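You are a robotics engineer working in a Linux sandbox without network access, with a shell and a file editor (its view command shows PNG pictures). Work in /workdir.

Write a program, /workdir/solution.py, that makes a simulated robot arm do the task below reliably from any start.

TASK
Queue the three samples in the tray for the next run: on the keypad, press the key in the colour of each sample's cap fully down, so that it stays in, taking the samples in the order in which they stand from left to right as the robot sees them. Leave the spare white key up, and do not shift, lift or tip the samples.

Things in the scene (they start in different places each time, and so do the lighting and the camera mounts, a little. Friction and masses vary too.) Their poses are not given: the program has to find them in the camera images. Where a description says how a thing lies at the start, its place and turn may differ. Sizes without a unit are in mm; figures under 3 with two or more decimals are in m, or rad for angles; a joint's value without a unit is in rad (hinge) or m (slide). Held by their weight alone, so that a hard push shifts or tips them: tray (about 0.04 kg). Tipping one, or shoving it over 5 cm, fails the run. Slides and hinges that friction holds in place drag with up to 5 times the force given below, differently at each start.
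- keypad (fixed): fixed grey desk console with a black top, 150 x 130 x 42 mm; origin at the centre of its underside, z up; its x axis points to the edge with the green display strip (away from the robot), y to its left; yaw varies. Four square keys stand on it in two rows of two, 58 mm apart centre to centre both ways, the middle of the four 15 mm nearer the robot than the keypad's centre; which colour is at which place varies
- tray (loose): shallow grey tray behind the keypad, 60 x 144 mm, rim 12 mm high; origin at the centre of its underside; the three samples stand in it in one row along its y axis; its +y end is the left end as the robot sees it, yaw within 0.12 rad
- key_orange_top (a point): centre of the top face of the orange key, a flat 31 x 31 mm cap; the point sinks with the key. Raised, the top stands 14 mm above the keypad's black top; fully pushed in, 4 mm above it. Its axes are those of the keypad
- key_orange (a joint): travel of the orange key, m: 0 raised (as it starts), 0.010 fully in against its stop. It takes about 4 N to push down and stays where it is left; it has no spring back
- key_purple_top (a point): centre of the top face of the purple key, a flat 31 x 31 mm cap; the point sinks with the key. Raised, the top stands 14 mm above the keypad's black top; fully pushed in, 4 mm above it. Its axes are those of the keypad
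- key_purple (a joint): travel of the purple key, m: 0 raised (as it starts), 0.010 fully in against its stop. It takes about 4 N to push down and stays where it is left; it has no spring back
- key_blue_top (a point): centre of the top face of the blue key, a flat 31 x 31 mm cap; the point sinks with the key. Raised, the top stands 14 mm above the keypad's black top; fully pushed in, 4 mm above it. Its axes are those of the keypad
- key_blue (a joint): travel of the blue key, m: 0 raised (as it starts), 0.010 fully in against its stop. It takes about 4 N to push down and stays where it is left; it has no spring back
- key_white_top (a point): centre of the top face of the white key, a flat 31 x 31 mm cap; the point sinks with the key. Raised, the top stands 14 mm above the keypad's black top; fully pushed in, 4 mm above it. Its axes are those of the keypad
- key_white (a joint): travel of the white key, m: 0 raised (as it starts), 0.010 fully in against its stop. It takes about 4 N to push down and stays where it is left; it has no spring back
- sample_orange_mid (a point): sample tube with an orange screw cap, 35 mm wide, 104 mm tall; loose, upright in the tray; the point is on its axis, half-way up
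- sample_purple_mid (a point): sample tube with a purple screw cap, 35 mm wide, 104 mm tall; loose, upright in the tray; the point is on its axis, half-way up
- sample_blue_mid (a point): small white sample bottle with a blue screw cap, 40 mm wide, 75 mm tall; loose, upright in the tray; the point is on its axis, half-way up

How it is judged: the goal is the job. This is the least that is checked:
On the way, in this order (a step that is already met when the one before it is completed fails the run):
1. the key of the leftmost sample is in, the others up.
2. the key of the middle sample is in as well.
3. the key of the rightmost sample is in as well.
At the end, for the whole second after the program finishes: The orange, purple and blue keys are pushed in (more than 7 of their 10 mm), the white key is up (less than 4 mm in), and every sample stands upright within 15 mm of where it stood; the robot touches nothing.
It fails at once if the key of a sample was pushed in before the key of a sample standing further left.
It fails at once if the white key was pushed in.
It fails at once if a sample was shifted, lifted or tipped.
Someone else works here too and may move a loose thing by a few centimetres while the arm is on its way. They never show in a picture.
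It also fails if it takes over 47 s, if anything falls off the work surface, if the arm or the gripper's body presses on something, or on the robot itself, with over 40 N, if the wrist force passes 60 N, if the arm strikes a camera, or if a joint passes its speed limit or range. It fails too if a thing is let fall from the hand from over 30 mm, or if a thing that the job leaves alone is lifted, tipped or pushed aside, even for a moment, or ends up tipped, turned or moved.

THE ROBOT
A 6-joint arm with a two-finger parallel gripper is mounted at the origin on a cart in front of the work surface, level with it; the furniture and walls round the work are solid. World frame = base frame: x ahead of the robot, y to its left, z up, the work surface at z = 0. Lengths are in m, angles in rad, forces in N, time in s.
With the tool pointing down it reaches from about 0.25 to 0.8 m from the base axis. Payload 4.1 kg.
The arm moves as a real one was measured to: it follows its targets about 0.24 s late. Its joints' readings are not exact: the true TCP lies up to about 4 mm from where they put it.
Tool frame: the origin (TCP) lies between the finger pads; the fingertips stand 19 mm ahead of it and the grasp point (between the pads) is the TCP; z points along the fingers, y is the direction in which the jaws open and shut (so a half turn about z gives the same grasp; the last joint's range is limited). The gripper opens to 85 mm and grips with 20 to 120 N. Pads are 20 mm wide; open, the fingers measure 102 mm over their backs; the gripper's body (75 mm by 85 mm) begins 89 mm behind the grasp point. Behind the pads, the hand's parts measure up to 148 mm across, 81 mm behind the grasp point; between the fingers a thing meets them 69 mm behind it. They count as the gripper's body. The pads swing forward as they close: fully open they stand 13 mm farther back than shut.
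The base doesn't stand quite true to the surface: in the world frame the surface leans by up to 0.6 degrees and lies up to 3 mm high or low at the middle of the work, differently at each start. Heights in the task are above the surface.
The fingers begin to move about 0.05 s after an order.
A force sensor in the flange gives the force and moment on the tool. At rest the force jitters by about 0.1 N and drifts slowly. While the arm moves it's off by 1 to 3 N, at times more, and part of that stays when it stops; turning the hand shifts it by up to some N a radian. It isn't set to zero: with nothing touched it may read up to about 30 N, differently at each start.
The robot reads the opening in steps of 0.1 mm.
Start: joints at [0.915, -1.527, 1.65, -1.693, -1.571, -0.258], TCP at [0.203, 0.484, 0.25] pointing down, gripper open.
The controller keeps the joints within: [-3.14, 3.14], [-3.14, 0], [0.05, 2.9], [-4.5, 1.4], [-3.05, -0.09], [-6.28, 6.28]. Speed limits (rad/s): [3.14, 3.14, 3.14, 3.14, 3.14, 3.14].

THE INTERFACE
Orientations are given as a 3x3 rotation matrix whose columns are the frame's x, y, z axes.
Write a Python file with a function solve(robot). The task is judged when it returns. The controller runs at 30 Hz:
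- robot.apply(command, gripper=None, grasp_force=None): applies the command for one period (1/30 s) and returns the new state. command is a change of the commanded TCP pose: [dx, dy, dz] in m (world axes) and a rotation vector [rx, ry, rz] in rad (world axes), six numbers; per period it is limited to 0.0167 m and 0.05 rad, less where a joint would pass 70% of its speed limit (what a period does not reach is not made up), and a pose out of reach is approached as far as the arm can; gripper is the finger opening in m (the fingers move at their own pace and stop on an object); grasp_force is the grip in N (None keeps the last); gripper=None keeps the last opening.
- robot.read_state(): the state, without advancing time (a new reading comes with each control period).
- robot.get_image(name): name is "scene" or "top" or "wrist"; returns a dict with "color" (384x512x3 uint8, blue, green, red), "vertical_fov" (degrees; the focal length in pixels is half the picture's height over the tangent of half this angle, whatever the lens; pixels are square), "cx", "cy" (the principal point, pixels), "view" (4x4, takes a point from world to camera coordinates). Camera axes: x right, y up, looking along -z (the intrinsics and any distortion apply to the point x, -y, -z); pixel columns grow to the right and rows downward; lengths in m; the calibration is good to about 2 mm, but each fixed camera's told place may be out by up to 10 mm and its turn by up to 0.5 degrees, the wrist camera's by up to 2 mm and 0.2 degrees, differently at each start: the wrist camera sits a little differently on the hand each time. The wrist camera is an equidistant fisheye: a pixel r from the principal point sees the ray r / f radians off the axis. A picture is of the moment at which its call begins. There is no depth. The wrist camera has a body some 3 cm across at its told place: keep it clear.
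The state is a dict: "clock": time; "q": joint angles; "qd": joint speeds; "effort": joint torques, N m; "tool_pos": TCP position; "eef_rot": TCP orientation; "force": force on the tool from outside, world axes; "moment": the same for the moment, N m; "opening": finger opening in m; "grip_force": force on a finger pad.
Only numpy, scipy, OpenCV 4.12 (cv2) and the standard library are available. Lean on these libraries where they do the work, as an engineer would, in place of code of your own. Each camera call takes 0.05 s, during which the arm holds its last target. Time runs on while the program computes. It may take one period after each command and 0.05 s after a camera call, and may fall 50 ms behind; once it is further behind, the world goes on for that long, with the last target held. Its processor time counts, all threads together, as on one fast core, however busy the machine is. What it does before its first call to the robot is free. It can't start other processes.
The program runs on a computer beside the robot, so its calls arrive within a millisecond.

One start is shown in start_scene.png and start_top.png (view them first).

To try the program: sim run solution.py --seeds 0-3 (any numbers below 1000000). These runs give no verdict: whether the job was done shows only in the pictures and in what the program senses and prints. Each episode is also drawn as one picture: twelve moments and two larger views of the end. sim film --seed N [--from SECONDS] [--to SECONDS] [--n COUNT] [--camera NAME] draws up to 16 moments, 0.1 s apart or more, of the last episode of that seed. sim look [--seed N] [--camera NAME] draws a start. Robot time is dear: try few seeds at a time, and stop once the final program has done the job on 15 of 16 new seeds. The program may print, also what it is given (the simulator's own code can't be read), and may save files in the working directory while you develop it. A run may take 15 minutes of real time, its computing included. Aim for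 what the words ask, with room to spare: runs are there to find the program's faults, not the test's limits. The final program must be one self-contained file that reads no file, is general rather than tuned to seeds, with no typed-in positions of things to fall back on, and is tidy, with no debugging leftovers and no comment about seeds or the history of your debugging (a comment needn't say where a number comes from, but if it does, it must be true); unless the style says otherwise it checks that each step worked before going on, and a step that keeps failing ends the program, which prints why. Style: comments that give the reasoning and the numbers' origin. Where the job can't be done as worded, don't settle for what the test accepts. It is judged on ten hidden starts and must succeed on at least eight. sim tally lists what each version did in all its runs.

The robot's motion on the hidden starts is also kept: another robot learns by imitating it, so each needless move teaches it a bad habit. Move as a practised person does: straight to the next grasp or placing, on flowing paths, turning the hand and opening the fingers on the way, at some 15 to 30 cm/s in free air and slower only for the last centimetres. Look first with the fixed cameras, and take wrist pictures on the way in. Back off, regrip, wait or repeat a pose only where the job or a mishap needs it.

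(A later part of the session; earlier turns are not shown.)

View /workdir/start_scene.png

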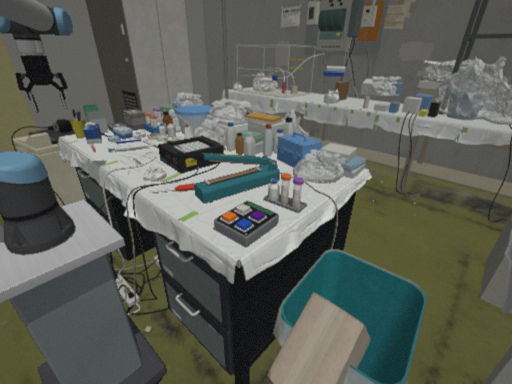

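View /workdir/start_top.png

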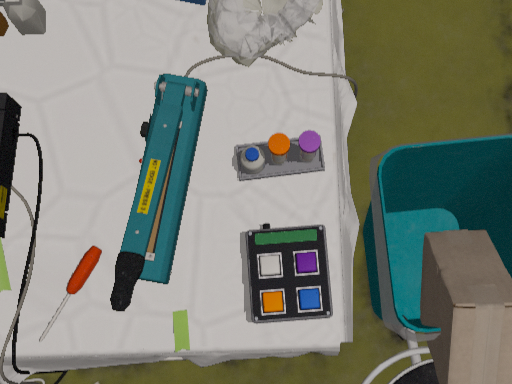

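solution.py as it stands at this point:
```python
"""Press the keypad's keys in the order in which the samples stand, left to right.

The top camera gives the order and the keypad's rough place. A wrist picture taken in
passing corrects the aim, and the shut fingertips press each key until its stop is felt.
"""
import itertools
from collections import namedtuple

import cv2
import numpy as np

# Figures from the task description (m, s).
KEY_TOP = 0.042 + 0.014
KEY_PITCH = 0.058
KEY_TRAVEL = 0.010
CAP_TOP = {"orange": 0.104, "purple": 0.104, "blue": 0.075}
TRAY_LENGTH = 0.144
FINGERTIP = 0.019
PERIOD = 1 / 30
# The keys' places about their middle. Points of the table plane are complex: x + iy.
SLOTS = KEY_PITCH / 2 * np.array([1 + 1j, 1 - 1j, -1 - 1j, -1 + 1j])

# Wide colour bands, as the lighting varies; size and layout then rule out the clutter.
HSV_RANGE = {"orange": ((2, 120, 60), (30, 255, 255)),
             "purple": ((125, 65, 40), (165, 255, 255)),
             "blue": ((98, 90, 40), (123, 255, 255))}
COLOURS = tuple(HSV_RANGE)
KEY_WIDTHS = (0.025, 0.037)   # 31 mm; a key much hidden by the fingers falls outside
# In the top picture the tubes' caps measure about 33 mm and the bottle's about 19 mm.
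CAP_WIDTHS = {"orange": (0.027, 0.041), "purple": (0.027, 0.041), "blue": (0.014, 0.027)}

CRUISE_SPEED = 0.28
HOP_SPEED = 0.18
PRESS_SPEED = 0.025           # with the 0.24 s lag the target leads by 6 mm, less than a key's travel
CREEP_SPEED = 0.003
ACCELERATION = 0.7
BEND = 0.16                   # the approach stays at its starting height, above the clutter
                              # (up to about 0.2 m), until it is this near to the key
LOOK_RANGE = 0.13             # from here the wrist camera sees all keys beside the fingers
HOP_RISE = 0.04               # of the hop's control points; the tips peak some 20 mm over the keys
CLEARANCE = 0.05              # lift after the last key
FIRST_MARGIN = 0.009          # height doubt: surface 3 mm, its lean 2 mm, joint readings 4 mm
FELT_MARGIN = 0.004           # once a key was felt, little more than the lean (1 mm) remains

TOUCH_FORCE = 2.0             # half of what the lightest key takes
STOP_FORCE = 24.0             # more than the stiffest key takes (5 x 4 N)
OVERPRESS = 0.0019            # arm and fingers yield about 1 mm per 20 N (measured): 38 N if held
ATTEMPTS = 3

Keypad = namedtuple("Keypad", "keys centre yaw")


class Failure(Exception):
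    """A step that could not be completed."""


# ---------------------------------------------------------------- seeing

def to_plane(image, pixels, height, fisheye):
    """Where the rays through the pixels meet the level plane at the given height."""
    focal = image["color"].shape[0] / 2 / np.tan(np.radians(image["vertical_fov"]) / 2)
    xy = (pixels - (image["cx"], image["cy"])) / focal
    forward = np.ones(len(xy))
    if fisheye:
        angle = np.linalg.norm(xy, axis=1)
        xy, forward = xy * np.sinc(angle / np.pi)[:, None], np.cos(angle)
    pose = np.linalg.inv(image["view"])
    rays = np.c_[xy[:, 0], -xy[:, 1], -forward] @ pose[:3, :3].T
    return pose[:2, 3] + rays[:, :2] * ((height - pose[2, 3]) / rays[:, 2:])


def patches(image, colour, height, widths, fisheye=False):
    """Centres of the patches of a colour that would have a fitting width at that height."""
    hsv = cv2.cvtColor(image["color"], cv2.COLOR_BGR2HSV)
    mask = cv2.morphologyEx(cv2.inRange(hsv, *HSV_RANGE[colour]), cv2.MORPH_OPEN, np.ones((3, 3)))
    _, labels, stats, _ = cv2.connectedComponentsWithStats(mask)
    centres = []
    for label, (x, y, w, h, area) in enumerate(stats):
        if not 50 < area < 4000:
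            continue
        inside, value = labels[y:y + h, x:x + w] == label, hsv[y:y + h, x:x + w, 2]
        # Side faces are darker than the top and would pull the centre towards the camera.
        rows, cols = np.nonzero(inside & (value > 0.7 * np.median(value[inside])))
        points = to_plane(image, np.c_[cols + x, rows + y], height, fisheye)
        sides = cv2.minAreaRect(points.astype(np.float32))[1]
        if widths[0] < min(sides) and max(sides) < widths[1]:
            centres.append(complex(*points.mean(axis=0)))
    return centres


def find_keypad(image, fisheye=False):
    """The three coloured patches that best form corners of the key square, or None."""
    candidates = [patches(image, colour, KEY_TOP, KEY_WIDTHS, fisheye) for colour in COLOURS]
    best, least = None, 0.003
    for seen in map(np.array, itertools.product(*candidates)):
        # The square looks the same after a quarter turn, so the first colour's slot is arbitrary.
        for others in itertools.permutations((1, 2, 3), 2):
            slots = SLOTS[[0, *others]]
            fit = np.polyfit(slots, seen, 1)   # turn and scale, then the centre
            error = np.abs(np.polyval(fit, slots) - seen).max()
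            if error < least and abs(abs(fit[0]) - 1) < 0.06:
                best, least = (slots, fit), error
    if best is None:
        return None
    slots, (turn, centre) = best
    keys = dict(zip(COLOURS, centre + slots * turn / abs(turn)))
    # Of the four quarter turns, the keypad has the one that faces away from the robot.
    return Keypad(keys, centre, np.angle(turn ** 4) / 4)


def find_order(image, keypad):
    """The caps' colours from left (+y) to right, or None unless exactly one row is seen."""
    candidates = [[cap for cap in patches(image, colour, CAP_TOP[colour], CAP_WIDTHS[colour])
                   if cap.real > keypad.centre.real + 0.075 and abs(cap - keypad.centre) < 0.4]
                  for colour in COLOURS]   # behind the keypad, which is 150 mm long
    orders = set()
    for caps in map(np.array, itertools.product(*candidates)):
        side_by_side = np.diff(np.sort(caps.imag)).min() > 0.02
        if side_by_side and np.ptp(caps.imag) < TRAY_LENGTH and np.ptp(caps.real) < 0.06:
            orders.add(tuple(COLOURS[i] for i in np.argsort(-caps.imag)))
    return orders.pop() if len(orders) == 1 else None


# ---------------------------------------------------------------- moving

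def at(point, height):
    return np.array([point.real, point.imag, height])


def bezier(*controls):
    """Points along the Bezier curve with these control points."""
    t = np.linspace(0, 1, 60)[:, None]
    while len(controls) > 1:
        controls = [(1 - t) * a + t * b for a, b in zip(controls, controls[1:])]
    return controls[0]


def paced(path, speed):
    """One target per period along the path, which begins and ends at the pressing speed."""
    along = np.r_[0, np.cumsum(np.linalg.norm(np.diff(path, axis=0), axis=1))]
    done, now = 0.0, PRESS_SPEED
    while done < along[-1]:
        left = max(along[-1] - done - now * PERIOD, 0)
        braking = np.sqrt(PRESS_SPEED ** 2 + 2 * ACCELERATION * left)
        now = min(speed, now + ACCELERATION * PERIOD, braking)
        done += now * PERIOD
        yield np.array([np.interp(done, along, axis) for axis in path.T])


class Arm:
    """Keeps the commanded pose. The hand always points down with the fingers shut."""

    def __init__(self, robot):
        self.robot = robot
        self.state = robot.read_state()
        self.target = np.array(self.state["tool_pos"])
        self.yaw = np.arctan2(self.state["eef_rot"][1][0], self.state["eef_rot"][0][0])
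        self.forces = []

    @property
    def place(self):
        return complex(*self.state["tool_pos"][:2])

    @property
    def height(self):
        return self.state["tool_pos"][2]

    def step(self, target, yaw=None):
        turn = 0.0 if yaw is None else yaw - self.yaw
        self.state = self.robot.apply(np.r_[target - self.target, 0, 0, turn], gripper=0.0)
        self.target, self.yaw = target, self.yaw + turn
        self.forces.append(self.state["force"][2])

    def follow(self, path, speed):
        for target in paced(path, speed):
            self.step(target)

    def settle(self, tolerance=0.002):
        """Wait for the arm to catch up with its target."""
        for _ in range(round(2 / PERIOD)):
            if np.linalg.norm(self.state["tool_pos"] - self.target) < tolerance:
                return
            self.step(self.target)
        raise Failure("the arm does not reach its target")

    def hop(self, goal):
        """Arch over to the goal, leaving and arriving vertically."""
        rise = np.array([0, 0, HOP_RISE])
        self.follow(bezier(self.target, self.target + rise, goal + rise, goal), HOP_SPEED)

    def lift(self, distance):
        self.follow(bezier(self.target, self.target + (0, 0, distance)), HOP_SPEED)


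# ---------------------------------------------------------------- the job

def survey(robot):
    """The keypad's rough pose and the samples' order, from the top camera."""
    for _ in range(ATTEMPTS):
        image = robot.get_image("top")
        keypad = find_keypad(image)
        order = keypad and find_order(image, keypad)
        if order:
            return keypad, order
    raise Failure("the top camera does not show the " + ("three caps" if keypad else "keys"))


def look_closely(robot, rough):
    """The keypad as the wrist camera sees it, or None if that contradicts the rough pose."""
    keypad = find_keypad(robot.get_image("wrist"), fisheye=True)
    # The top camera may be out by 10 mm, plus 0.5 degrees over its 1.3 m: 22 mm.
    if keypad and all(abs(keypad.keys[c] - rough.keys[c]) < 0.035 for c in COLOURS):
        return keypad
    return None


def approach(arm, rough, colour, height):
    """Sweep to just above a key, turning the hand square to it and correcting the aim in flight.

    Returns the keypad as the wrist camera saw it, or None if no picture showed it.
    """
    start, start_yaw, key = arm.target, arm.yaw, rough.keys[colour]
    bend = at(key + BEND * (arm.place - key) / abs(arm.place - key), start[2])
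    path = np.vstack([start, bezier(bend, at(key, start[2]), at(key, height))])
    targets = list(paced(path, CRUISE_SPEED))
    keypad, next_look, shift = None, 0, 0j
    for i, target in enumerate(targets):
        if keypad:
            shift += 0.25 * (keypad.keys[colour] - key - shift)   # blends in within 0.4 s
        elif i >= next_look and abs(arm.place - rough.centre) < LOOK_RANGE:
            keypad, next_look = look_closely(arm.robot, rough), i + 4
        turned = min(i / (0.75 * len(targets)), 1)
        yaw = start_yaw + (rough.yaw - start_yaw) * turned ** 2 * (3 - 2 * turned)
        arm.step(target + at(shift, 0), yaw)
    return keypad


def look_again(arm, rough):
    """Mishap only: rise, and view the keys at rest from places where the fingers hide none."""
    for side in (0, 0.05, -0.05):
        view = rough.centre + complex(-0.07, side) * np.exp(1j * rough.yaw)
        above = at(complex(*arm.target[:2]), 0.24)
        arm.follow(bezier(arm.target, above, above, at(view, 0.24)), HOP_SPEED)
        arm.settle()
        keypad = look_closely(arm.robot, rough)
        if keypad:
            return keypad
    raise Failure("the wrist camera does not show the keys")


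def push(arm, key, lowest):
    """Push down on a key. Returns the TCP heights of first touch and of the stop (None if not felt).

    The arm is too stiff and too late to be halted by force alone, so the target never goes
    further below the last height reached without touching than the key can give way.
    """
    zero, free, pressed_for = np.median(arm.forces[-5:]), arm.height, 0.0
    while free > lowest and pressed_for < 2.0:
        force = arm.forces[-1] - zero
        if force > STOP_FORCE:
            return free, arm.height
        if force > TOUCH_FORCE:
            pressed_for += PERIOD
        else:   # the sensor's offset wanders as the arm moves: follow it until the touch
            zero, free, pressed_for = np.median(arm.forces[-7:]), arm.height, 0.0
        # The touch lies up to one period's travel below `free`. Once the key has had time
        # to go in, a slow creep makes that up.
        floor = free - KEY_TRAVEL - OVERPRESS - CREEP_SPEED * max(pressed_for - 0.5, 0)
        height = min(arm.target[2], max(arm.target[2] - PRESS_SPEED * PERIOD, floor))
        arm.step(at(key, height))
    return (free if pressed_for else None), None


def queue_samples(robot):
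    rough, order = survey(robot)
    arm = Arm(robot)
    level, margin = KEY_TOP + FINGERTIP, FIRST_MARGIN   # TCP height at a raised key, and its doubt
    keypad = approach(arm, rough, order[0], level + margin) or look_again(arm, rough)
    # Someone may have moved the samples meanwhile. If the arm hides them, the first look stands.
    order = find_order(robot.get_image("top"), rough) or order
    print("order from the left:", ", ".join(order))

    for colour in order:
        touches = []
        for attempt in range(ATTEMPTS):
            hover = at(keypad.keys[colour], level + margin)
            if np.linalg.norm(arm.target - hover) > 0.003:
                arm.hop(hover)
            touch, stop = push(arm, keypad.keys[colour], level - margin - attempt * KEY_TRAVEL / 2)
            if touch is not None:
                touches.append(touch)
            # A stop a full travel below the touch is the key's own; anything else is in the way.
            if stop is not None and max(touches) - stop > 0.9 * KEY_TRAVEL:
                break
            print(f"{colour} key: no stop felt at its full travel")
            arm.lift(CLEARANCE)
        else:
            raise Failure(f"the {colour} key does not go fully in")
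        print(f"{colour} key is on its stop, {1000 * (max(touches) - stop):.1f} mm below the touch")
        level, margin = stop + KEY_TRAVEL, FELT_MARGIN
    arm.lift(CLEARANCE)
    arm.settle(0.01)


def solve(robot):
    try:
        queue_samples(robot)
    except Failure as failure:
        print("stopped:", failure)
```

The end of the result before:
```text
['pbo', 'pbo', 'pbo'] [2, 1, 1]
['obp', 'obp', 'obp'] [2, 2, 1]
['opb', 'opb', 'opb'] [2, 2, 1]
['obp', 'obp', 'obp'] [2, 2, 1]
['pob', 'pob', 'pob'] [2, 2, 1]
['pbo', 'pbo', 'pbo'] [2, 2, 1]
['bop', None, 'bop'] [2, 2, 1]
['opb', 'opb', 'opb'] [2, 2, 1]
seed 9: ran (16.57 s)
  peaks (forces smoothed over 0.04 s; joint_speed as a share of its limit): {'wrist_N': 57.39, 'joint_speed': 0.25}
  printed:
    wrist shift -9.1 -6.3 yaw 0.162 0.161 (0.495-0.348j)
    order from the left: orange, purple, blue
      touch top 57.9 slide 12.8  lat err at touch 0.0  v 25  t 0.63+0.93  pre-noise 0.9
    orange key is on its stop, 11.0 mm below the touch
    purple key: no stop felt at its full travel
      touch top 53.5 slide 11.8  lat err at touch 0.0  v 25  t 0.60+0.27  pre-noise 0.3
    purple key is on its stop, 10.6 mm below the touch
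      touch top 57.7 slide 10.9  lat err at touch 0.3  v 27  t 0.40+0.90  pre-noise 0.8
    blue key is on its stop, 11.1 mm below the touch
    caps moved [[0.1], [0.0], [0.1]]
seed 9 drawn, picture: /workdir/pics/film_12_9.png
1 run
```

```bash
cd /workdir; python3 - <<'E'
s=open('solution.py').read()
def rep(a,b):
    global s
    assert s.count(a)==1,a
    s=s.replace(a,b)
rep("def push(arm, key, lowest):","def push(arm, key, lowest, speed):")
rep('''    while free > lowest and pressed_for < 2.0:''','''    stroke_time = KEY_TRAVEL / speed + 0.1
    while free > lowest and pressed_for < stroke_time + 1.5:''')
rep("pressed_for - 0.5,","pressed_for - stroke_time,")
rep("arm.target[2] - PRESS_SPEED * PERIOD, floor","arm.target[2] - speed * PERIOD, floor")
rep("CREEP_SPEED = 0.003\n","CREEP_SPEED = 0.004           # slow enough to be halted by force alone\n")
rep('''            touch, stop = push(arm, keypad.keys[colour], level - margin - attempt * KEY_TRAVEL / 2)
''','''            if attempt == 0:
                touch, stop = push(arm, keypad.keys[colour], level - margin, PRESS_SPEED)
            else:   # the key may be partly in, so its stop may come at any moment
                touch, stop = push(arm, keypad.keys[colour], level - margin - KEY_TRAVEL, CREEP_SPEED)
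''')
rep("The arm is too stiff and too late to be halted by force alone, so the target never goes\n    further below the last height reached without touching than the key can give way.",
"At pressing speed the arm is too stiff and too late to be halted by force alone, so the\n    target is held at the key's travel plus a set overpress below the last untouched height.")
open('solution.py','w').write(s)
m=open('mkdev.sh').read().replace("(arm,key,lo)","(arm,key,lo,v)")
open('mkdev.sh','w').write(m)
f=open('fault.py').read(); open('tail.txt','w').write(f[f.index('# forced mishaps'):].replace("(arm,key,lo)","(arm,key,lo,v)"))
E
sh mkdev.sh; cat dev.py tail.txt > fault.py; sim run fault.py --seeds 9; sim run dev.py --seeds 10; sim film --seed 10 --camera wrist --from 3.5 --to 11 --n 16
```

```text
seed 9: ran (19.53 s)
  peaks (forces smoothed over 0.04 s; joint_speed as a share of its limit): {'wrist_N': 29.53, 'joint_speed': 0.25}
  printed:
    wrist shift -9.1 -6.3 yaw 0.162 0.161 (0.495-0.348j)
    order from the left: orange, purple, blue
      touch top 57.9 slide 12.8  lat err at touch 0.0  v 25  t 0.63+0.87  pre-noise 0.9
    orange key is on its stop, 11.0 mm below the touch
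    purple key: no stop felt at its full travel
      touch top 53.0 slide 11.7  lat err at touch 0.0  v 4  t 2.27+1.73  pre-noise 0.6
    purple key is on its stop, 10.5 mm below the touch
      touch top 57.6 slide 11.0  lat err at touch 0.3  v 27  t 0.43+0.80  pre-noise 0.6
    blue key is on its stop, 10.9 mm below the touch
    caps moved [[0.0], [0.0], [0.0]]
seed 9 drawn, picture: /workdir/pics/film_13_9.png
1 run
seed 10: ran (11.2 s)
  peaks (forces smoothed over 0.04 s; joint_speed as a share of its limit): {'wrist_N': 30.08, 'joint_speed': 0.27}
  printed:
    wrist shift 0.9 -3.1 yaw -0.212 -0.216 (0.432-0.357j)
    order from the left: orange, blue, purple
      touch top 59.9 slide 8.1  lat err at touch 0.0  v 26  t 0.55+0.67  pre-noise 0.7
    orange key is on its stop, 10.6 mm below the touch
      touch top 60.1 slide 12.2  lat err at touch 0.3  v 28  t 0.40+0.73  pre-noise 0.5
    blue key is on its stop, 10.8 mm below the touch
      touch top 60.8 slide 7.6  lat err at touch 0.5  v 27  t 0.40+0.83  pre-noise 0.9
    purple key is on its stop, 11.2 mm below the touch
    caps moved [[0.0], [0.0], [0.1]]
seed 10 drawn, picture: /workdir/pics/film_14_10.png
1 run
picture: /workdir/pics/part_0_10.png
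```

View /workdir/pics/part_0_10.png

```bash
cd /workdir; cat solution.py
```

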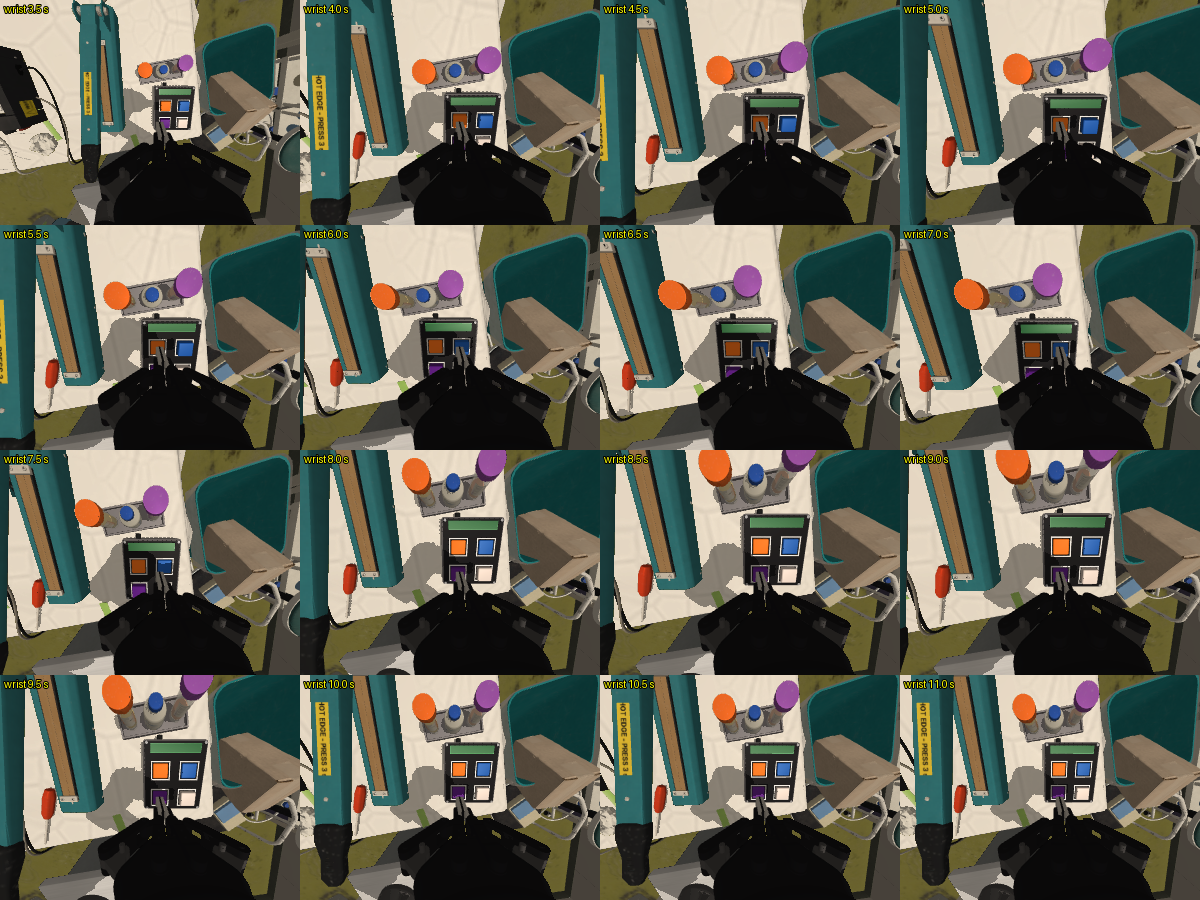

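```text
"""Press the keypad's keys in the order in which the samples stand, left to right.

The top camera gives the order and the keypad's rough place. A wrist picture taken in
passing corrects the aim, and the shut fingertips press each key until its stop is felt.
"""
import itertools
from collections import namedtuple

import cv2
import numpy as np

# Figures from the task description (m, s).
KEY_TOP = 0.042 + 0.014
KEY_PITCH = 0.058
KEY_TRAVEL = 0.010
CAP_TOP = {"orange": 0.104, "purple": 0.104, "blue": 0.075}
TRAY_LENGTH = 0.144
FINGERTIP = 0.019
PERIOD = 1 / 30
# The keys' places about their middle. Points of the table plane are complex: x + iy.
SLOTS = KEY_PITCH / 2 * np.array([1 + 1j, 1 - 1j, -1 - 1j, -1 + 1j])

# Wide colour bands, as the lighting varies; size and layout then rule out the clutter.
HSV_RANGE = {"orange": ((2, 120, 60), (30, 255, 255)),
             "purple": ((125, 65, 40), (165, 255, 255)),
             "blue": ((98, 90, 40), (123, 255, 255))}
COLOURS = tuple(HSV_RANGE)
KEY_WIDTHS = (0.025, 0.037)   # 31 mm; a key much hidden by the fingers falls outside
# In the top picture the tubes' caps measure about 33 mm and the bottle's about 19 mm.
CAP_WIDTHS = {"orange": (0.027, 0.041), "purple": (0.027, 0.041), "blue": (0.014, 0.027)}

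CRUISE_SPEED = 0.28
HOP_SPEED = 0.18
PRESS_SPEED = 0.025           # with the 0.24 s lag the target leads by 6 mm, less than a key's travel
CREEP_SPEED = 0.004           # slow enough to be halted by force alone
ACCELERATION = 0.7
BEND = 0.16                   # the approach stays at its starting height, above the clutter
                              # (up to about 0.2 m), until it is this near to the key
LOOK_RANGE = 0.13             # from here the wrist camera sees all keys beside the fingers
HOP_RISE = 0.04               # of the hop's control points; the tips peak some 20 mm over the keys
CLEARANCE = 0.05              # lift after the last key
FIRST_MARGIN = 0.009          # height doubt: surface 3 mm, its lean 2 mm, joint readings 4 mm
FELT_MARGIN = 0.004           # once a key was felt, little more than the lean (1 mm) remains

TOUCH_FORCE = 2.0             # half of what the lightest key takes
STOP_FORCE = 24.0             # more than the stiffest key takes (5 x 4 N)
OVERPRESS = 0.0019            # arm and fingers yield about 1 mm per 20 N (measured): 38 N if held
ATTEMPTS = 3

Keypad = namedtuple("Keypad", "keys centre yaw")


class Failure(Exception):
    """A step that could not be completed."""


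# ---------------------------------------------------------------- seeing

def to_plane(image, pixels, height, fisheye):
    """Where the rays through the pixels meet the level plane at the given height."""
    focal = image["color"].shape[0] / 2 / np.tan(np.radians(image["vertical_fov"]) / 2)
    xy = (pixels - (image["cx"], image["cy"])) / focal
    forward = np.ones(len(xy))
    if fisheye:
        angle = np.linalg.norm(xy, axis=1)
        xy, forward = xy * np.sinc(angle / np.pi)[:, None], np.cos(angle)
    pose = np.linalg.inv(image["view"])
    rays = np.c_[xy[:, 0], -xy[:, 1], -forward] @ pose[:3, :3].T
    return pose[:2, 3] + rays[:, :2] * ((height - pose[2, 3]) / rays[:, 2:])


def patches(image, colour, height, widths, fisheye=False):
    """Centres of the patches of a colour that would have a fitting width at that height."""
    hsv = cv2.cvtColor(image["color"], cv2.COLOR_BGR2HSV)
    mask = cv2.morphologyEx(cv2.inRange(hsv, *HSV_RANGE[colour]), cv2.MORPH_OPEN, np.ones((3, 3)))
    _, labels, stats, _ = cv2.connectedComponentsWithStats(mask)
    centres = []
    for label, (x, y, w, h, area) in enumerate(stats):
        if not 50 < area < 4000:
            continue
        inside, value = labels[y:y + h, x:x + w] == label, hsv[y:y + h, x:x + w, 2]
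        # Side faces are darker than the top and would pull the centre towards the camera.
        rows, cols = np.nonzero(inside & (value > 0.7 * np.median(value[inside])))
        points = to_plane(image, np.c_[cols + x, rows + y], height, fisheye)
        sides = cv2.minAreaRect(points.astype(np.float32))[1]
        if widths[0] < min(sides) and max(sides) < widths[1]:
            centres.append(complex(*points.mean(axis=0)))
    return centres


def find_keypad(image, fisheye=False):
    """The three coloured patches that best form corners of the key square, or None."""
    candidates = [patches(image, colour, KEY_TOP, KEY_WIDTHS, fisheye) for colour in COLOURS]
    best, least = None, 0.003
    for seen in map(np.array, itertools.product(*candidates)):
        # The square looks the same after a quarter turn, so the first colour's slot is arbitrary.
        for others in itertools.permutations((1, 2, 3), 2):
            slots = SLOTS[[0, *others]]
            fit = np.polyfit(slots, seen, 1)   # turn and scale, then the centre
            error = np.abs(np.polyval(fit, slots) - seen).max()
            if error < least and abs(abs(fit[0]) - 1) < 0.06:
                best, least = (slots, fit), error
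    if best is None:
        return None
    slots, (turn, centre) = best
    keys = dict(zip(COLOURS, centre + slots * turn / abs(turn)))
    # Of the four quarter turns, the keypad has the one that faces away from the robot.
    return Keypad(keys, centre, np.angle(turn ** 4) / 4)


def find_order(image, keypad):
    """The caps' colours from left (+y) to right, or None unless exactly one row is seen."""
    candidates = [[cap for cap in patches(image, colour, CAP_TOP[colour], CAP_WIDTHS[colour])
                   if cap.real > keypad.centre.real + 0.075 and abs(cap - keypad.centre) < 0.4]
                  for colour in COLOURS]   # behind the keypad, which is 150 mm long
    orders = set()
    for caps in map(np.array, itertools.product(*candidates)):
        side_by_side = np.diff(np.sort(caps.imag)).min() > 0.02
        if side_by_side and np.ptp(caps.imag) < TRAY_LENGTH and np.ptp(caps.real) < 0.06:
            orders.add(tuple(COLOURS[i] for i in np.argsort(-caps.imag)))
    return orders.pop() if len(orders) == 1 else None


# ---------------------------------------------------------------- moving

def at(point, height):
    return np.array([point.real, point.imag, height])


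def bezier(*controls):
    """Points along the Bezier curve with these control points."""
    t = np.linspace(0, 1, 60)[:, None]
    while len(controls) > 1:
        controls = [(1 - t) * a + t * b for a, b in zip(controls, controls[1:])]
    return controls[0]


def paced(path, speed):
    """One target per period along the path, which begins and ends at the pressing speed."""
    along = np.r_[0, np.cumsum(np.linalg.norm(np.diff(path, axis=0), axis=1))]
    done, now = 0.0, PRESS_SPEED
    while done < along[-1]:
        left = max(along[-1] - done - now * PERIOD, 0)
        braking = np.sqrt(PRESS_SPEED ** 2 + 2 * ACCELERATION * left)
        now = min(speed, now + ACCELERATION * PERIOD, braking)
        done += now * PERIOD
        yield np.array([np.interp(done, along, axis) for axis in path.T])


class Arm:
    """Keeps the commanded pose. The hand always points down with the fingers shut."""

    def __init__(self, robot):
        self.robot = robot
        self.state = robot.read_state()
        self.target = np.array(self.state["tool_pos"])
        self.yaw = np.arctan2(self.state["eef_rot"][1][0], self.state["eef_rot"][0][0])
        self.forces = []

    @property
    def place(self):
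        return complex(*self.state["tool_pos"][:2])

    @property
    def height(self):
        return self.state["tool_pos"][2]

    def step(self, target, yaw=None):
        turn = 0.0 if yaw is None else yaw - self.yaw
        self.state = self.robot.apply(np.r_[target - self.target, 0, 0, turn], gripper=0.0)
        self.target, self.yaw = target, self.yaw + turn
        self.forces.append(self.state["force"][2])

    def follow(self, path, speed):
        for target in paced(path, speed):
            self.step(target)

    def settle(self, tolerance=0.002):
        """Wait for the arm to catch up with its target."""
        for _ in range(round(2 / PERIOD)):
            if np.linalg.norm(self.state["tool_pos"] - self.target) < tolerance:
                return
            self.step(self.target)
        raise Failure("the arm does not reach its target")

    def hop(self, goal):
        """Arch over to the goal, leaving and arriving vertically."""
        rise = np.array([0, 0, HOP_RISE])
        self.follow(bezier(self.target, self.target + rise, goal + rise, goal), HOP_SPEED)

    def lift(self, distance):
        self.follow(bezier(self.target, self.target + (0, 0, distance)), HOP_SPEED)


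# ---------------------------------------------------------------- the job

def survey(robot):
    """The keypad's rough pose and the samples' order, from the top camera."""
    for _ in range(ATTEMPTS):
        image = robot.get_image("top")
        keypad = find_keypad(image)
        order = keypad and find_order(image, keypad)
        if order:
            return keypad, order
    raise Failure("the top camera does not show the " + ("three caps" if keypad else "keys"))


def look_closely(robot, rough):
    """The keypad as the wrist camera sees it, or None if that contradicts the rough pose."""
    keypad = find_keypad(robot.get_image("wrist"), fisheye=True)
    # The top camera may be out by 10 mm, plus 0.5 degrees over its 1.3 m: 22 mm.
    if keypad and all(abs(keypad.keys[c] - rough.keys[c]) < 0.035 for c in COLOURS):
        return keypad
    return None


def approach(arm, rough, colour, height):
    """Sweep to just above a key, turning the hand square to it and correcting the aim in flight.

    Returns the keypad as the wrist camera saw it, or None if no picture showed it.
    """
    start, start_yaw, key = arm.target, arm.yaw, rough.keys[colour]
    bend = at(key + BEND * (arm.place - key) / abs(arm.place - key), start[2])
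    path = np.vstack([start, bezier(bend, at(key, start[2]), at(key, height))])
    targets = list(paced(path, CRUISE_SPEED))
    keypad, next_look, shift = None, 0, 0j
    for i, target in enumerate(targets):
        if keypad:
            shift += 0.25 * (keypad.keys[colour] - key - shift)   # blends in within 0.4 s
        elif i >= next_look and abs(arm.place - rough.centre) < LOOK_RANGE:
            keypad, next_look = look_closely(arm.robot, rough), i + 4
        turned = min(i / (0.75 * len(targets)), 1)
        yaw = start_yaw + (rough.yaw - start_yaw) * turned ** 2 * (3 - 2 * turned)
        arm.step(target + at(shift, 0), yaw)
    return keypad


def look_again(arm, rough):
    """Mishap only: rise, and view the keys at rest from places where the fingers hide none."""
    for side in (0, 0.05, -0.05):
        view = rough.centre + complex(-0.07, side) * np.exp(1j * rough.yaw)
        above = at(complex(*arm.target[:2]), 0.24)
        arm.follow(bezier(arm.target, above, above, at(view, 0.24)), HOP_SPEED)
        arm.settle()
        keypad = look_closely(arm.robot, rough)
        if keypad:
            return keypad
    raise Failure("the wrist camera does not show the keys")


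def push(arm, key, lowest, speed):
    """Push down on a key. Returns the TCP heights of first touch and of the stop (None if not felt).

    At pressing speed the arm is too stiff and too late to be halted by force alone, so the
    target is held at the key's travel plus a set overpress below the last untouched height.
    """
    zero, free, pressed_for = np.median(arm.forces[-5:]), arm.height, 0.0
    stroke_time = KEY_TRAVEL / speed + 0.1
    while free > lowest and pressed_for < stroke_time + 1.5:
        force = arm.forces[-1] - zero
        if force > STOP_FORCE:
            return free, arm.height
        if force > TOUCH_FORCE:
            pressed_for += PERIOD
        else:   # the sensor's offset wanders as the arm moves: follow it until the touch
            zero, free, pressed_for = np.median(arm.forces[-7:]), arm.height, 0.0
        # The touch lies up to one period's travel below `free`. Once the key has had time
        # to go in, a slow creep makes that up.
        floor = free - KEY_TRAVEL - OVERPRESS - CREEP_SPEED * max(pressed_for - stroke_time, 0)
        height = min(arm.target[2], max(arm.target[2] - speed * PERIOD, floor))
        arm.step(at(key, height))
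    return (free if pressed_for else None), None


def queue_samples(robot):
    rough, order = survey(robot)
    arm = Arm(robot)
    level, margin = KEY_TOP + FINGERTIP, FIRST_MARGIN   # TCP height at a raised key, and its doubt
    keypad = approach(arm, rough, order[0], level + margin) or look_again(arm, rough)
    # Someone may have moved the samples meanwhile. If the arm hides them, the first look stands.
    order = find_order(robot.get_image("top"), rough) or order
    print("order from the left:", ", ".join(order))

    for colour in order:
        touches = []
        for attempt in range(ATTEMPTS):
            hover = at(keypad.keys[colour], level + margin)
            if np.linalg.norm(arm.target - hover) > 0.003:
                arm.hop(hover)
            if attempt == 0:
                touch, stop = push(arm, keypad.keys[colour], level - margin, PRESS_SPEED)
            else:   # the key may be partly in, so its stop may come at any moment
                touch, stop = push(arm, keypad.keys[colour], level - margin - KEY_TRAVEL, CREEP_SPEED)
            if touch is not None:
                touches.append(touch)
            # A stop a full travel below the touch is the key's own; anything else is in the way.
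            if stop is not None and max(touches) - stop > 0.9 * KEY_TRAVEL:
                break
            print(f"{colour} key: no stop felt at its full travel")
            arm.lift(CLEARANCE)
        else:
            raise Failure(f"the {colour} key does not go fully in")
        print(f"{colour} key is on its stop, {1000 * (max(touches) - stop):.1f} mm below the touch")
        level, margin = stop + KEY_TRAVEL, FELT_MARGIN
    arm.lift(CLEARANCE)
    arm.settle(0.01)


def solve(robot):
    try:
        queue_samples(robot)
    except Failure as failure:
        print("stopped:", failure)
```

```bash
cd /workdir; sim run solution.py --seeds 1000-1007
```

```text
seed 1000: ran (11.38 s)
  peaks (forces smoothed over 0.04 s; joint_speed as a share of its limit): {'wrist_N': 30.26, 'joint_speed': 0.26}
  printed:
    order from the left: purple, orange, blue
    purple key is on its stop, 10.5 mm below the touch
    orange key is on its stop, 11.3 mm below the touch
    blue key is on its stop, 10.4 mm below the touch
seed 1001: ran (11.15 s)
  peaks (forces smoothed over 0.04 s; joint_speed as a share of its limit): {'wrist_N': 30.91, 'joint_speed': 0.27}
  printed:
    order from the left: blue, orange, purple
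    blue key is on its stop, 11.1 mm below the touch
    orange key is on its stop, 10.6 mm below the touch
    purple key is on its stop, 11.0 mm below the touch
seed 1002: ran (10.62 s)
  peaks (forces smoothed over 0.04 s; joint_speed as a share of its limit): {'wrist_N': 30.28, 'joint_speed': 0.28}
  printed:
    order from the left: blue, purple, orange
    blue key is on its stop, 10.3 mm below the touch
    purple key is on its stop, 10.5 mm below the touch
    orange key is on its stop, 10.8 mm below the touch
seed 1003: ran (11.12 s, 0.05 s of it while the program computed)
  peaks (forces smoothed over 0.04 s; joint_speed as a share of its limit): {'wrist_N': 30.38, 'joint_speed': 0.28}
  printed:
    order from the left: blue, orange, purple
    blue key is on its stop, 10.7 mm below the touch
    orange key is on its stop, 10.5 mm below the touch
    purple key is on its stop, 10.7 mm below the touch
seed 1004: ran (10.75 s)
  peaks (forces smoothed over 0.04 s; joint_speed as a share of its limit): {'wrist_N': 30.3, 'joint_speed': 0.3}
  printed:
    order from the left: blue, purple, orange
    blue key is on its stop, 10.8 mm below the touch
    purple key is on its stop, 10.4 mm below the touch
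    orange key is on its stop, 11.1 mm below the touch
seed 1005: ran (11.45 s)
  peaks (forces smoothed over 0.04 s; joint_speed as a share of its limit): {'wrist_N': 30.81, 'joint_speed': 0.27}
  printed:
    order from the left: blue, orange, purple
    blue key is on its stop, 10.9 mm below the touch
    orange key is on its stop, 11.2 mm below the touch
    purple key is on its stop, 11.0 mm below the touch
seed 1006: ran (10.95 s)
  peaks (forces smoothed over 0.04 s; joint_speed as a share of its limit): {'wrist_N': 30.47, 'joint_speed': 0.31}
  printed:
    order from the left: purple, orange, blue
    purple key is on its stop, 10.5 mm below the touch
    orange key is on its stop, 10.5 mm below the touch
    blue key is on its stop, 10.6 mm below the touch
seed 1007: ran (11.02 s)
  peaks (forces smoothed over 0.04 s; joint_speed as a share of its limit): {'wrist_N': 29.18, 'joint_speed': 0.32}
  printed:
    order from the left: blue, purple, orange
    blue key is on its stop, 10.8 mm below the touch
    purple key is on its stop, 11.0 mm below the touch
    orange key is on its stop, 10.4 mm below the touch
seed 1000 drawn, picture: /workdir/pics/film_22_1000.png
seed 1001 drawn, picture: /workdir/pics/film_22_1001.png
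seed 1002 drawn, picture: /workdir/pics/film_22_1002.png
seed 1003 drawn, picture: /workdir/pics/film_22_1003.png
seed 1004 drawn, picture: /workdir/pics/film_22_1004.png
seed 1005 drawn, picture: /workdir/pics/film_22_1005.png
seed 1006 drawn, picture: /workdir/pics/film_22_1006.png
seed 1007 drawn, picture: /workdir/pics/film_22_1007.png
8 run
```

```bash
cd /workdir; sim run solution.py --seeds 1008-1015 | grep -v drawn; cat > mont.py <<'E'
import cv2,glob,numpy as np
for name,rg in (('a',range(1000,1008)),('b',range(1008,1016))):
    T=[]
    for s in rg:
        im=cv2.imread(sorted(glob.glob(f'pics/film_*_{s}.png'))[-1])
        w=cv2.resize(im[675:1035,120:480],(450,450),interpolation=cv2.INTER_CUBIC); t=im[675:1125,780:1050]
        x=np.hstack([w,t]); cv2.putText(x,str(s),(5,440),0,.8,(0,255,255),2); T.append(x)
    cv2.imwrite(f'm{name}.png',np.vstack([np.hstack(T[k:k+2]) for k in range(0,8,2)]))
E
python3 mont.py
```

View /workdir/ma.png

View /workdir/mb.png

```text
seed 1008: ran (10.85 s)
  peaks (forces smoothed over 0.04 s; joint_speed as a share of its limit): {'wrist_N': 30.34, 'joint_speed': 0.26}
  printed:
    order from the left: purple, orange, blue
    purple key is on its stop, 11.0 mm below the touch
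    orange key is on its stop, 10.5 mm below the touch
    blue key is on its stop, 11.0 mm below the touch
seed 1009: ran (11.05 s)
  peaks (forces smoothed over 0.04 s; joint_speed as a share of its limit): {'wrist_N': 29.4, 'joint_speed': 0.28}
  printed:
    order from the left: orange, blue, purple
    orange key is on its stop, 10.6 mm below the touch
    blue key is on its stop, 11.1 mm below the touch
    purple key is on its stop, 10.6 mm below the touch
seed 1010: ran (10.68 s)
  peaks (forces smoothed over 0.04 s; joint_speed as a share of its limit): {'wrist_N': 29.6, 'joint_speed': 0.31}
  printed:
    order from the left: orange, blue, purple
    orange key is on its stop, 10.5 mm below the touch
    blue key is on its stop, 10.5 mm below the touch
    purple key is on its stop, 10.9 mm below the touch
seed 1011: ran (10.98 s)
  peaks (forces smoothed over 0.04 s; joint_speed as a share of its limit): {'wrist_N': 31.09, 'joint_speed': 0.29}
  printed:
    order from the left: orange, blue, purple
    orange key is on its stop, 11.2 mm below the touch
    blue key is on its stop, 10.6 mm below the touch
    purple key is on its stop, 10.6 mm below the touch
seed 1012: ran (10.92 s)
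  peaks (forces smoothed over 0.04 s; joint_speed as a share of its limit): {'wrist_N': 30.65, 'joint_speed': 0.29}
  printed:
    order from the left: blue, orange, purple
    blue key is on its stop, 10.7 mm below the touch
    orange key is on its stop, 10.4 mm below the touch
    purple key is on its stop, 11.0 mm below the touch
seed 1013: ran (10.98 s)
  peaks (forces smoothed over 0.04 s; joint_speed as a share of its limit): {'wrist_N': 30.69, 'joint_speed': 0.31}
  printed:
    order from the left: blue, purple, orange
    blue key is on its stop, 10.8 mm below the touch
    purple key is on its stop, 10.6 mm below the touch
    orange key is on its stop, 11.0 mm below the touch
seed 1014: ran (10.88 s)
  peaks (forces smoothed over 0.04 s; joint_speed as a share of its limit): {'wrist_N': 30.37, 'joint_speed': 0.3}
  printed:
    order from the left: blue, purple, orange
    blue key is on its stop, 10.7 mm below the touch
    purple key is on its stop, 10.5 mm below the touch
    orange key is on its stop, 10.4 mm below the touch
seed 1015: ran (10.78 s)
  peaks (forces smoothed over 0.04 s; joint_speed as a share of its limit): {'wrist_N': 29.06, 'joint_speed': 0.27}
  printed:
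    order from the left: blue, orange, purple
    blue key is on its stop, 11.1 mm below the touch
    orange key is on its stop, 10.4 mm below the touch
    purple key is on its stop, 10.4 mm below the touch
8 run
```

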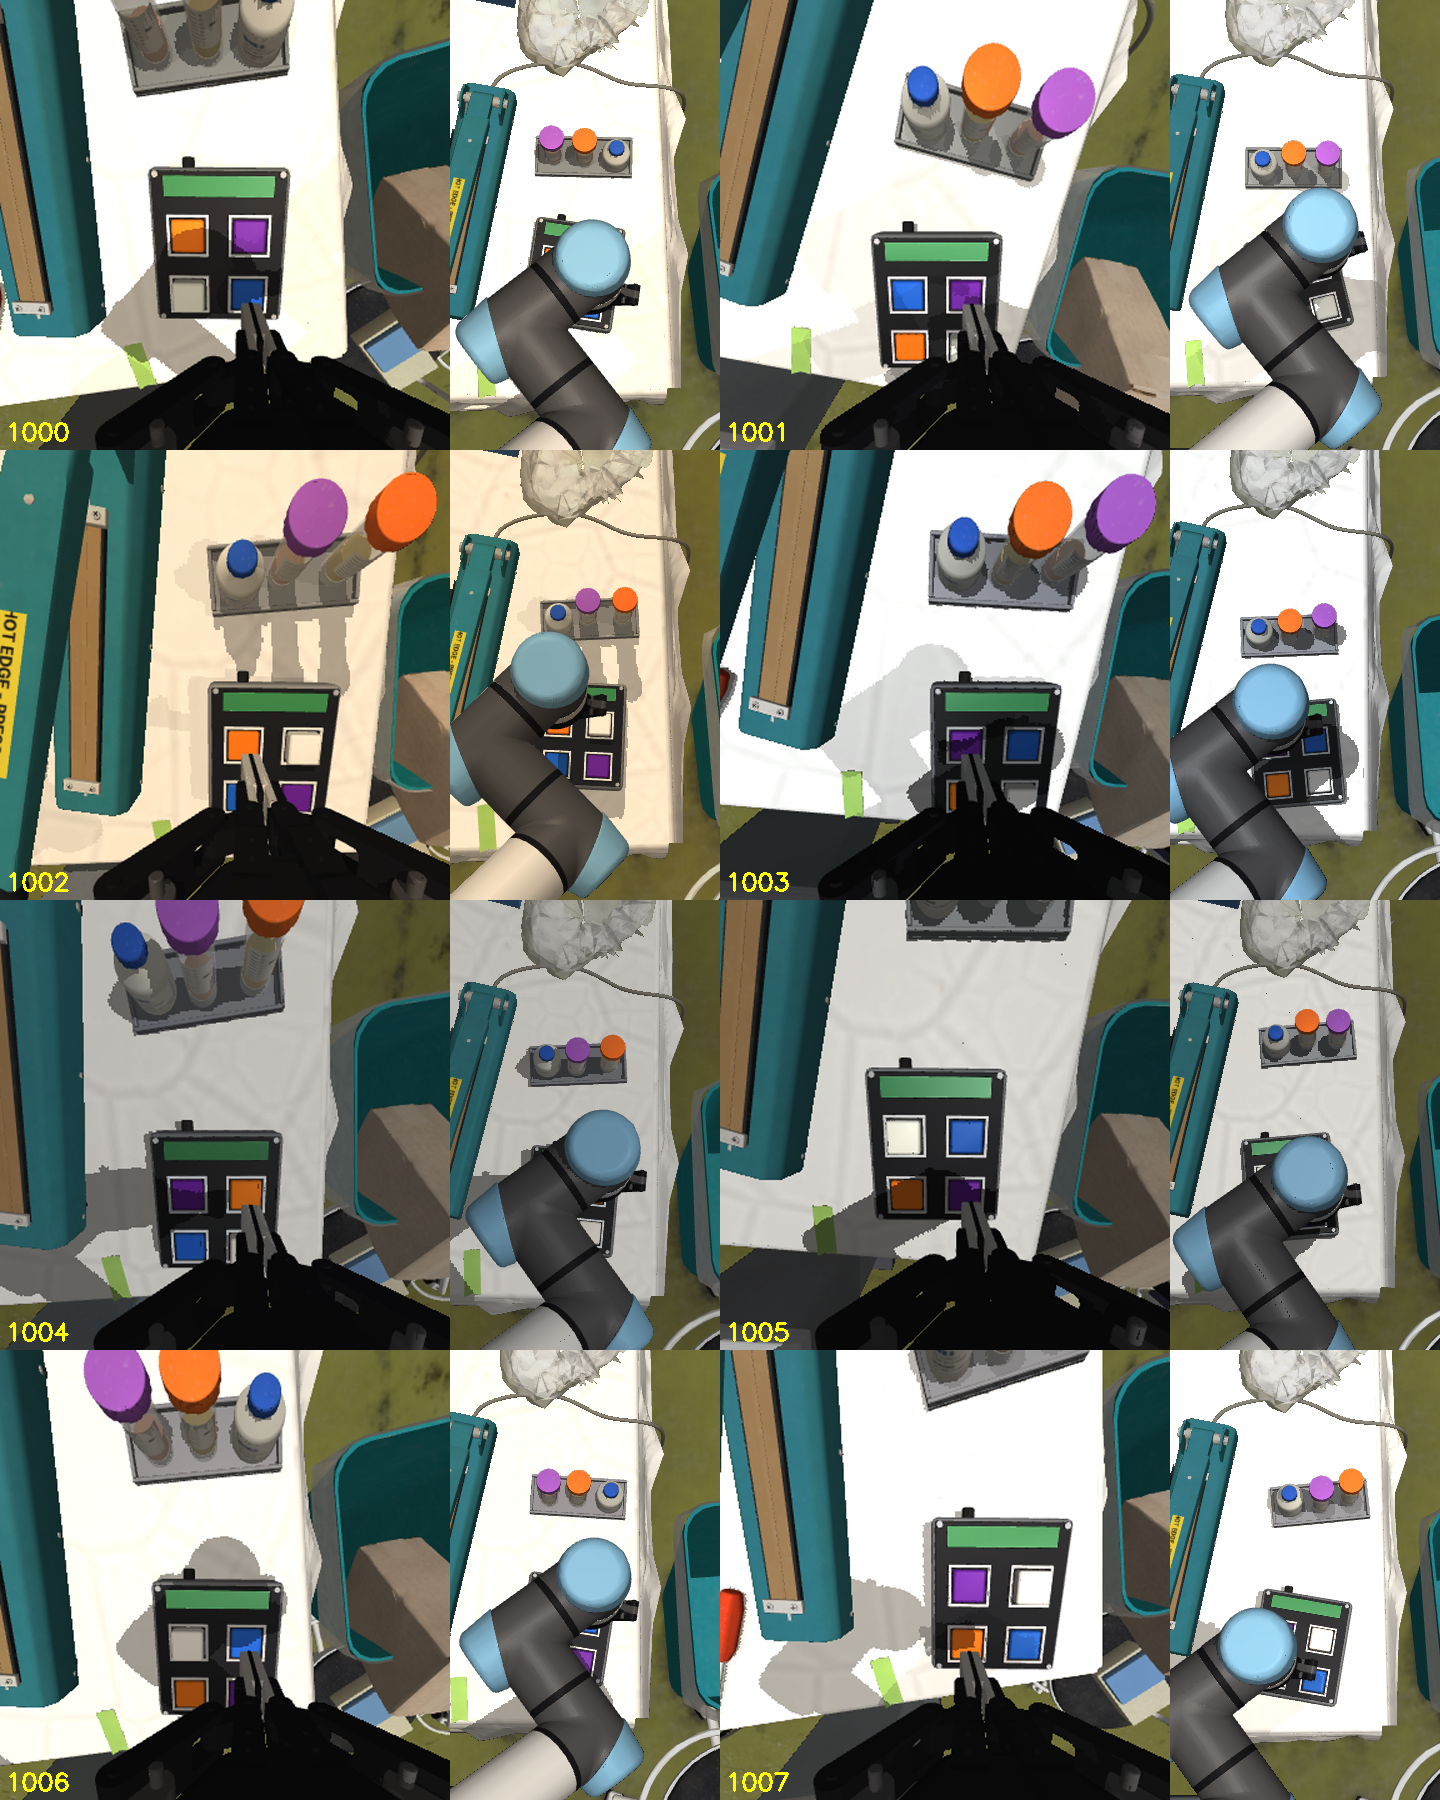

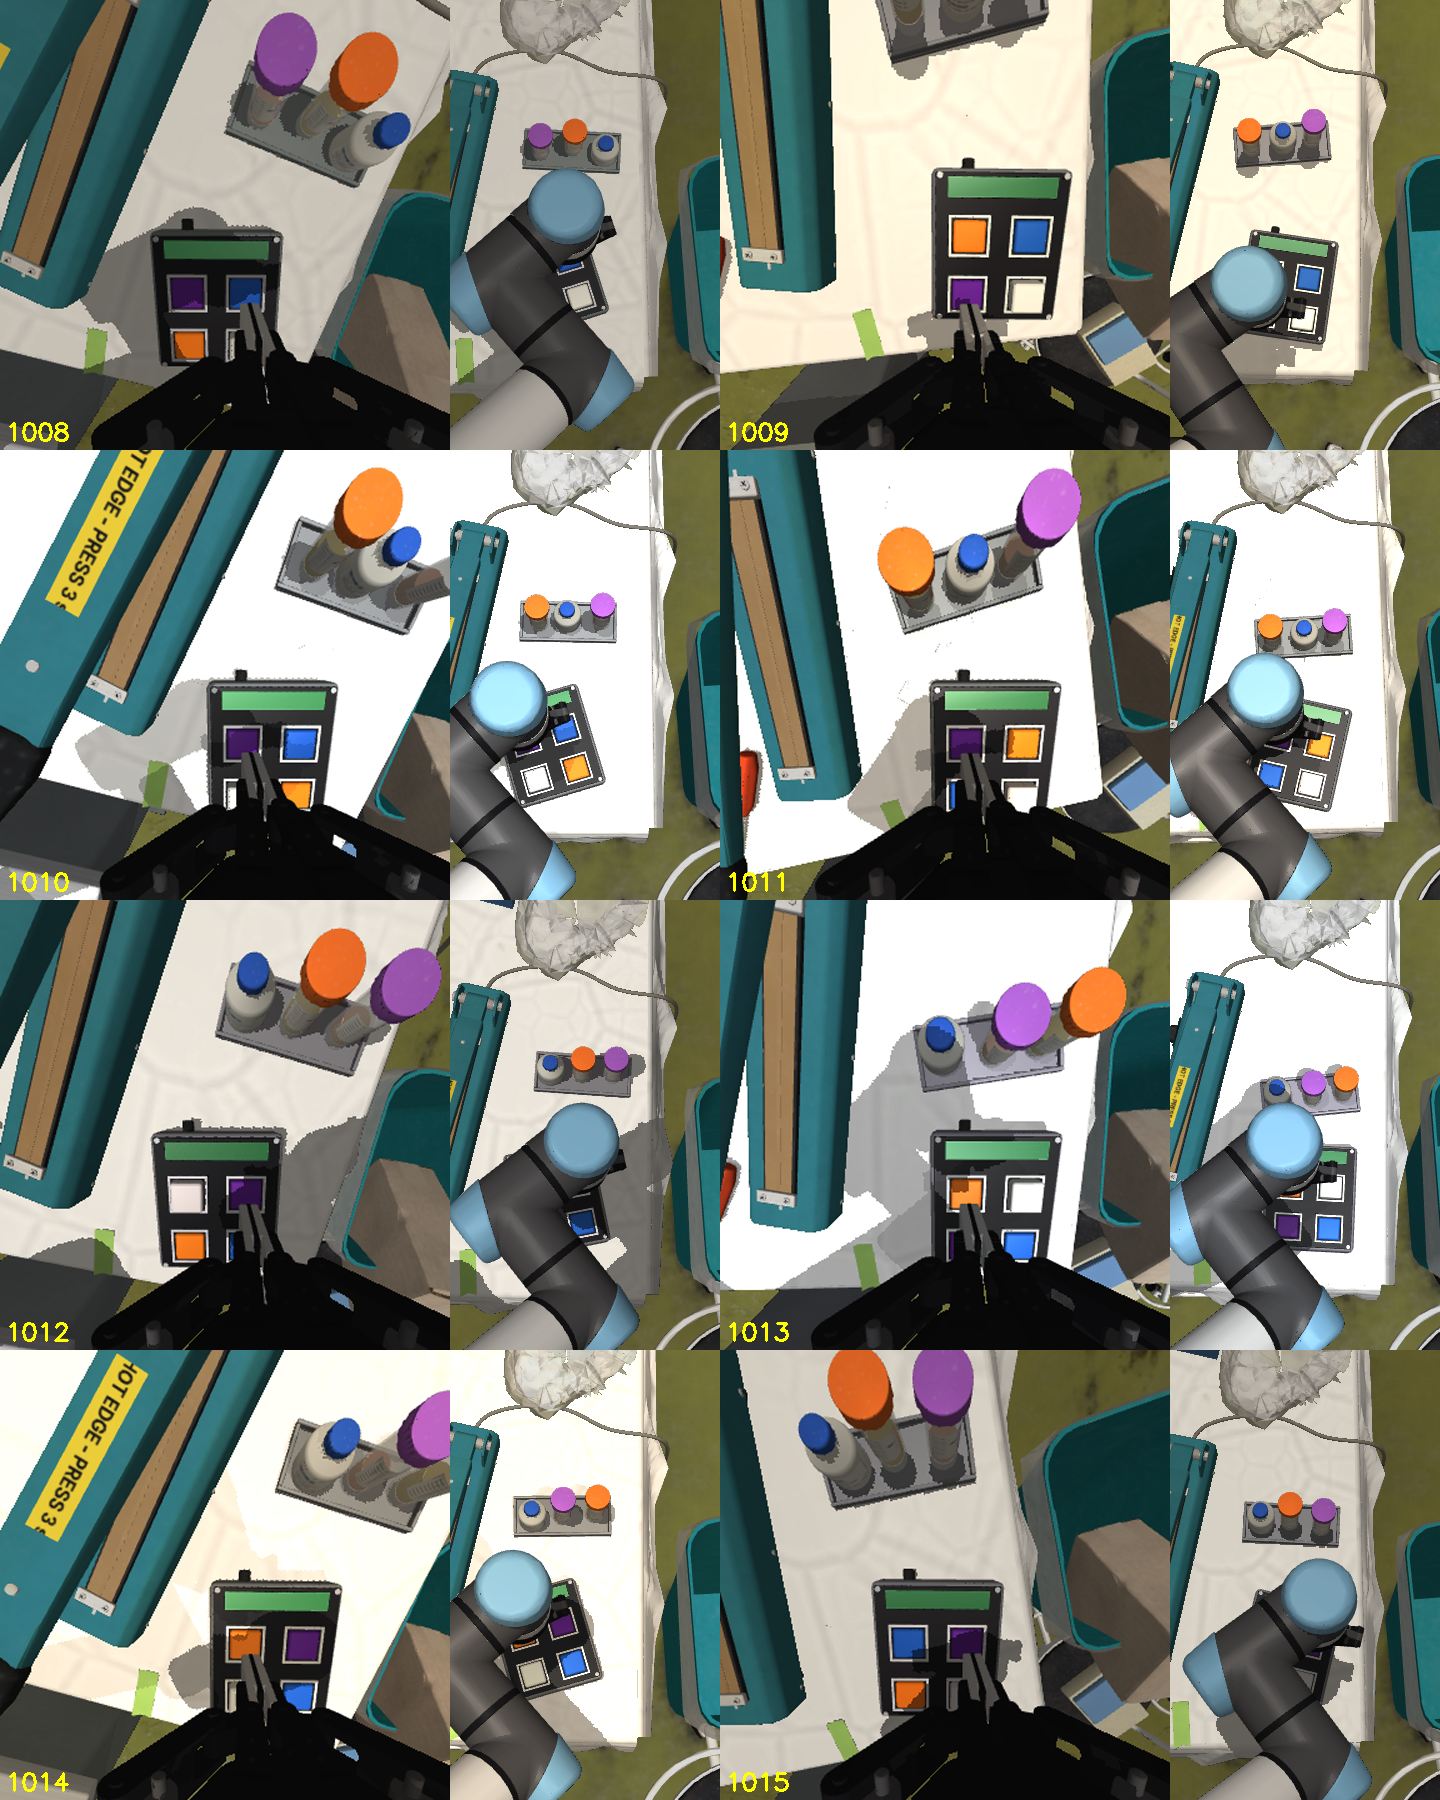

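```bash
cd /workdir; sim tally; rm -rf d an*.py probe*.py vis.py dev.py fault.py tail.txt mkdev.sh mont.py m.png ma.png mb.png __pycache__; ls
```

```text
version 1, probe.py: 1 runs, on seeds 1; peak wrist force 0 N, highest fall 0 mm, largest shift of a thing to be left alone 0 mm
version 2, probe2.py: 1 runs, on seeds 1; peak wrist force 1 N, highest fall 0 mm, largest shift of a thing to be left alone 0 mm
version 3, probe3.py: 1 runs, on seeds 1; peak wrist force 63 N, highest fall 0 mm, largest shift of a thing to be left alone 0 mm
version 4, dev.py: 8 runs, on seeds 1-8; peak wrist force 30 N, highest fall 0 mm, largest shift of a thing to be left alone 0 mm
version 5, fault.py: 1 runs, on seeds 9; peak wrist force 57 N, highest fall 0 mm, largest shift of a thing to be left alone 0 mm
version 6, fault.py: 1 runs, on seeds 9; peak wrist force 30 N, highest fall 0 mm, largest shift of a thing to be left alone 0 mm
version 7, dev.py: 1 runs, on seeds 10; peak wrist force 30 N, highest fall 0 mm, largest shift of a thing to be left alone 0 mm
version 8, solution.py as it stands: 16 runs, on seeds 1000-1015; peak wrist force 31 N, highest fall 0 mm, largest shift of a thing to be left alone 0 mm
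pics
solution.py
start_scene.png
start_top.png
```

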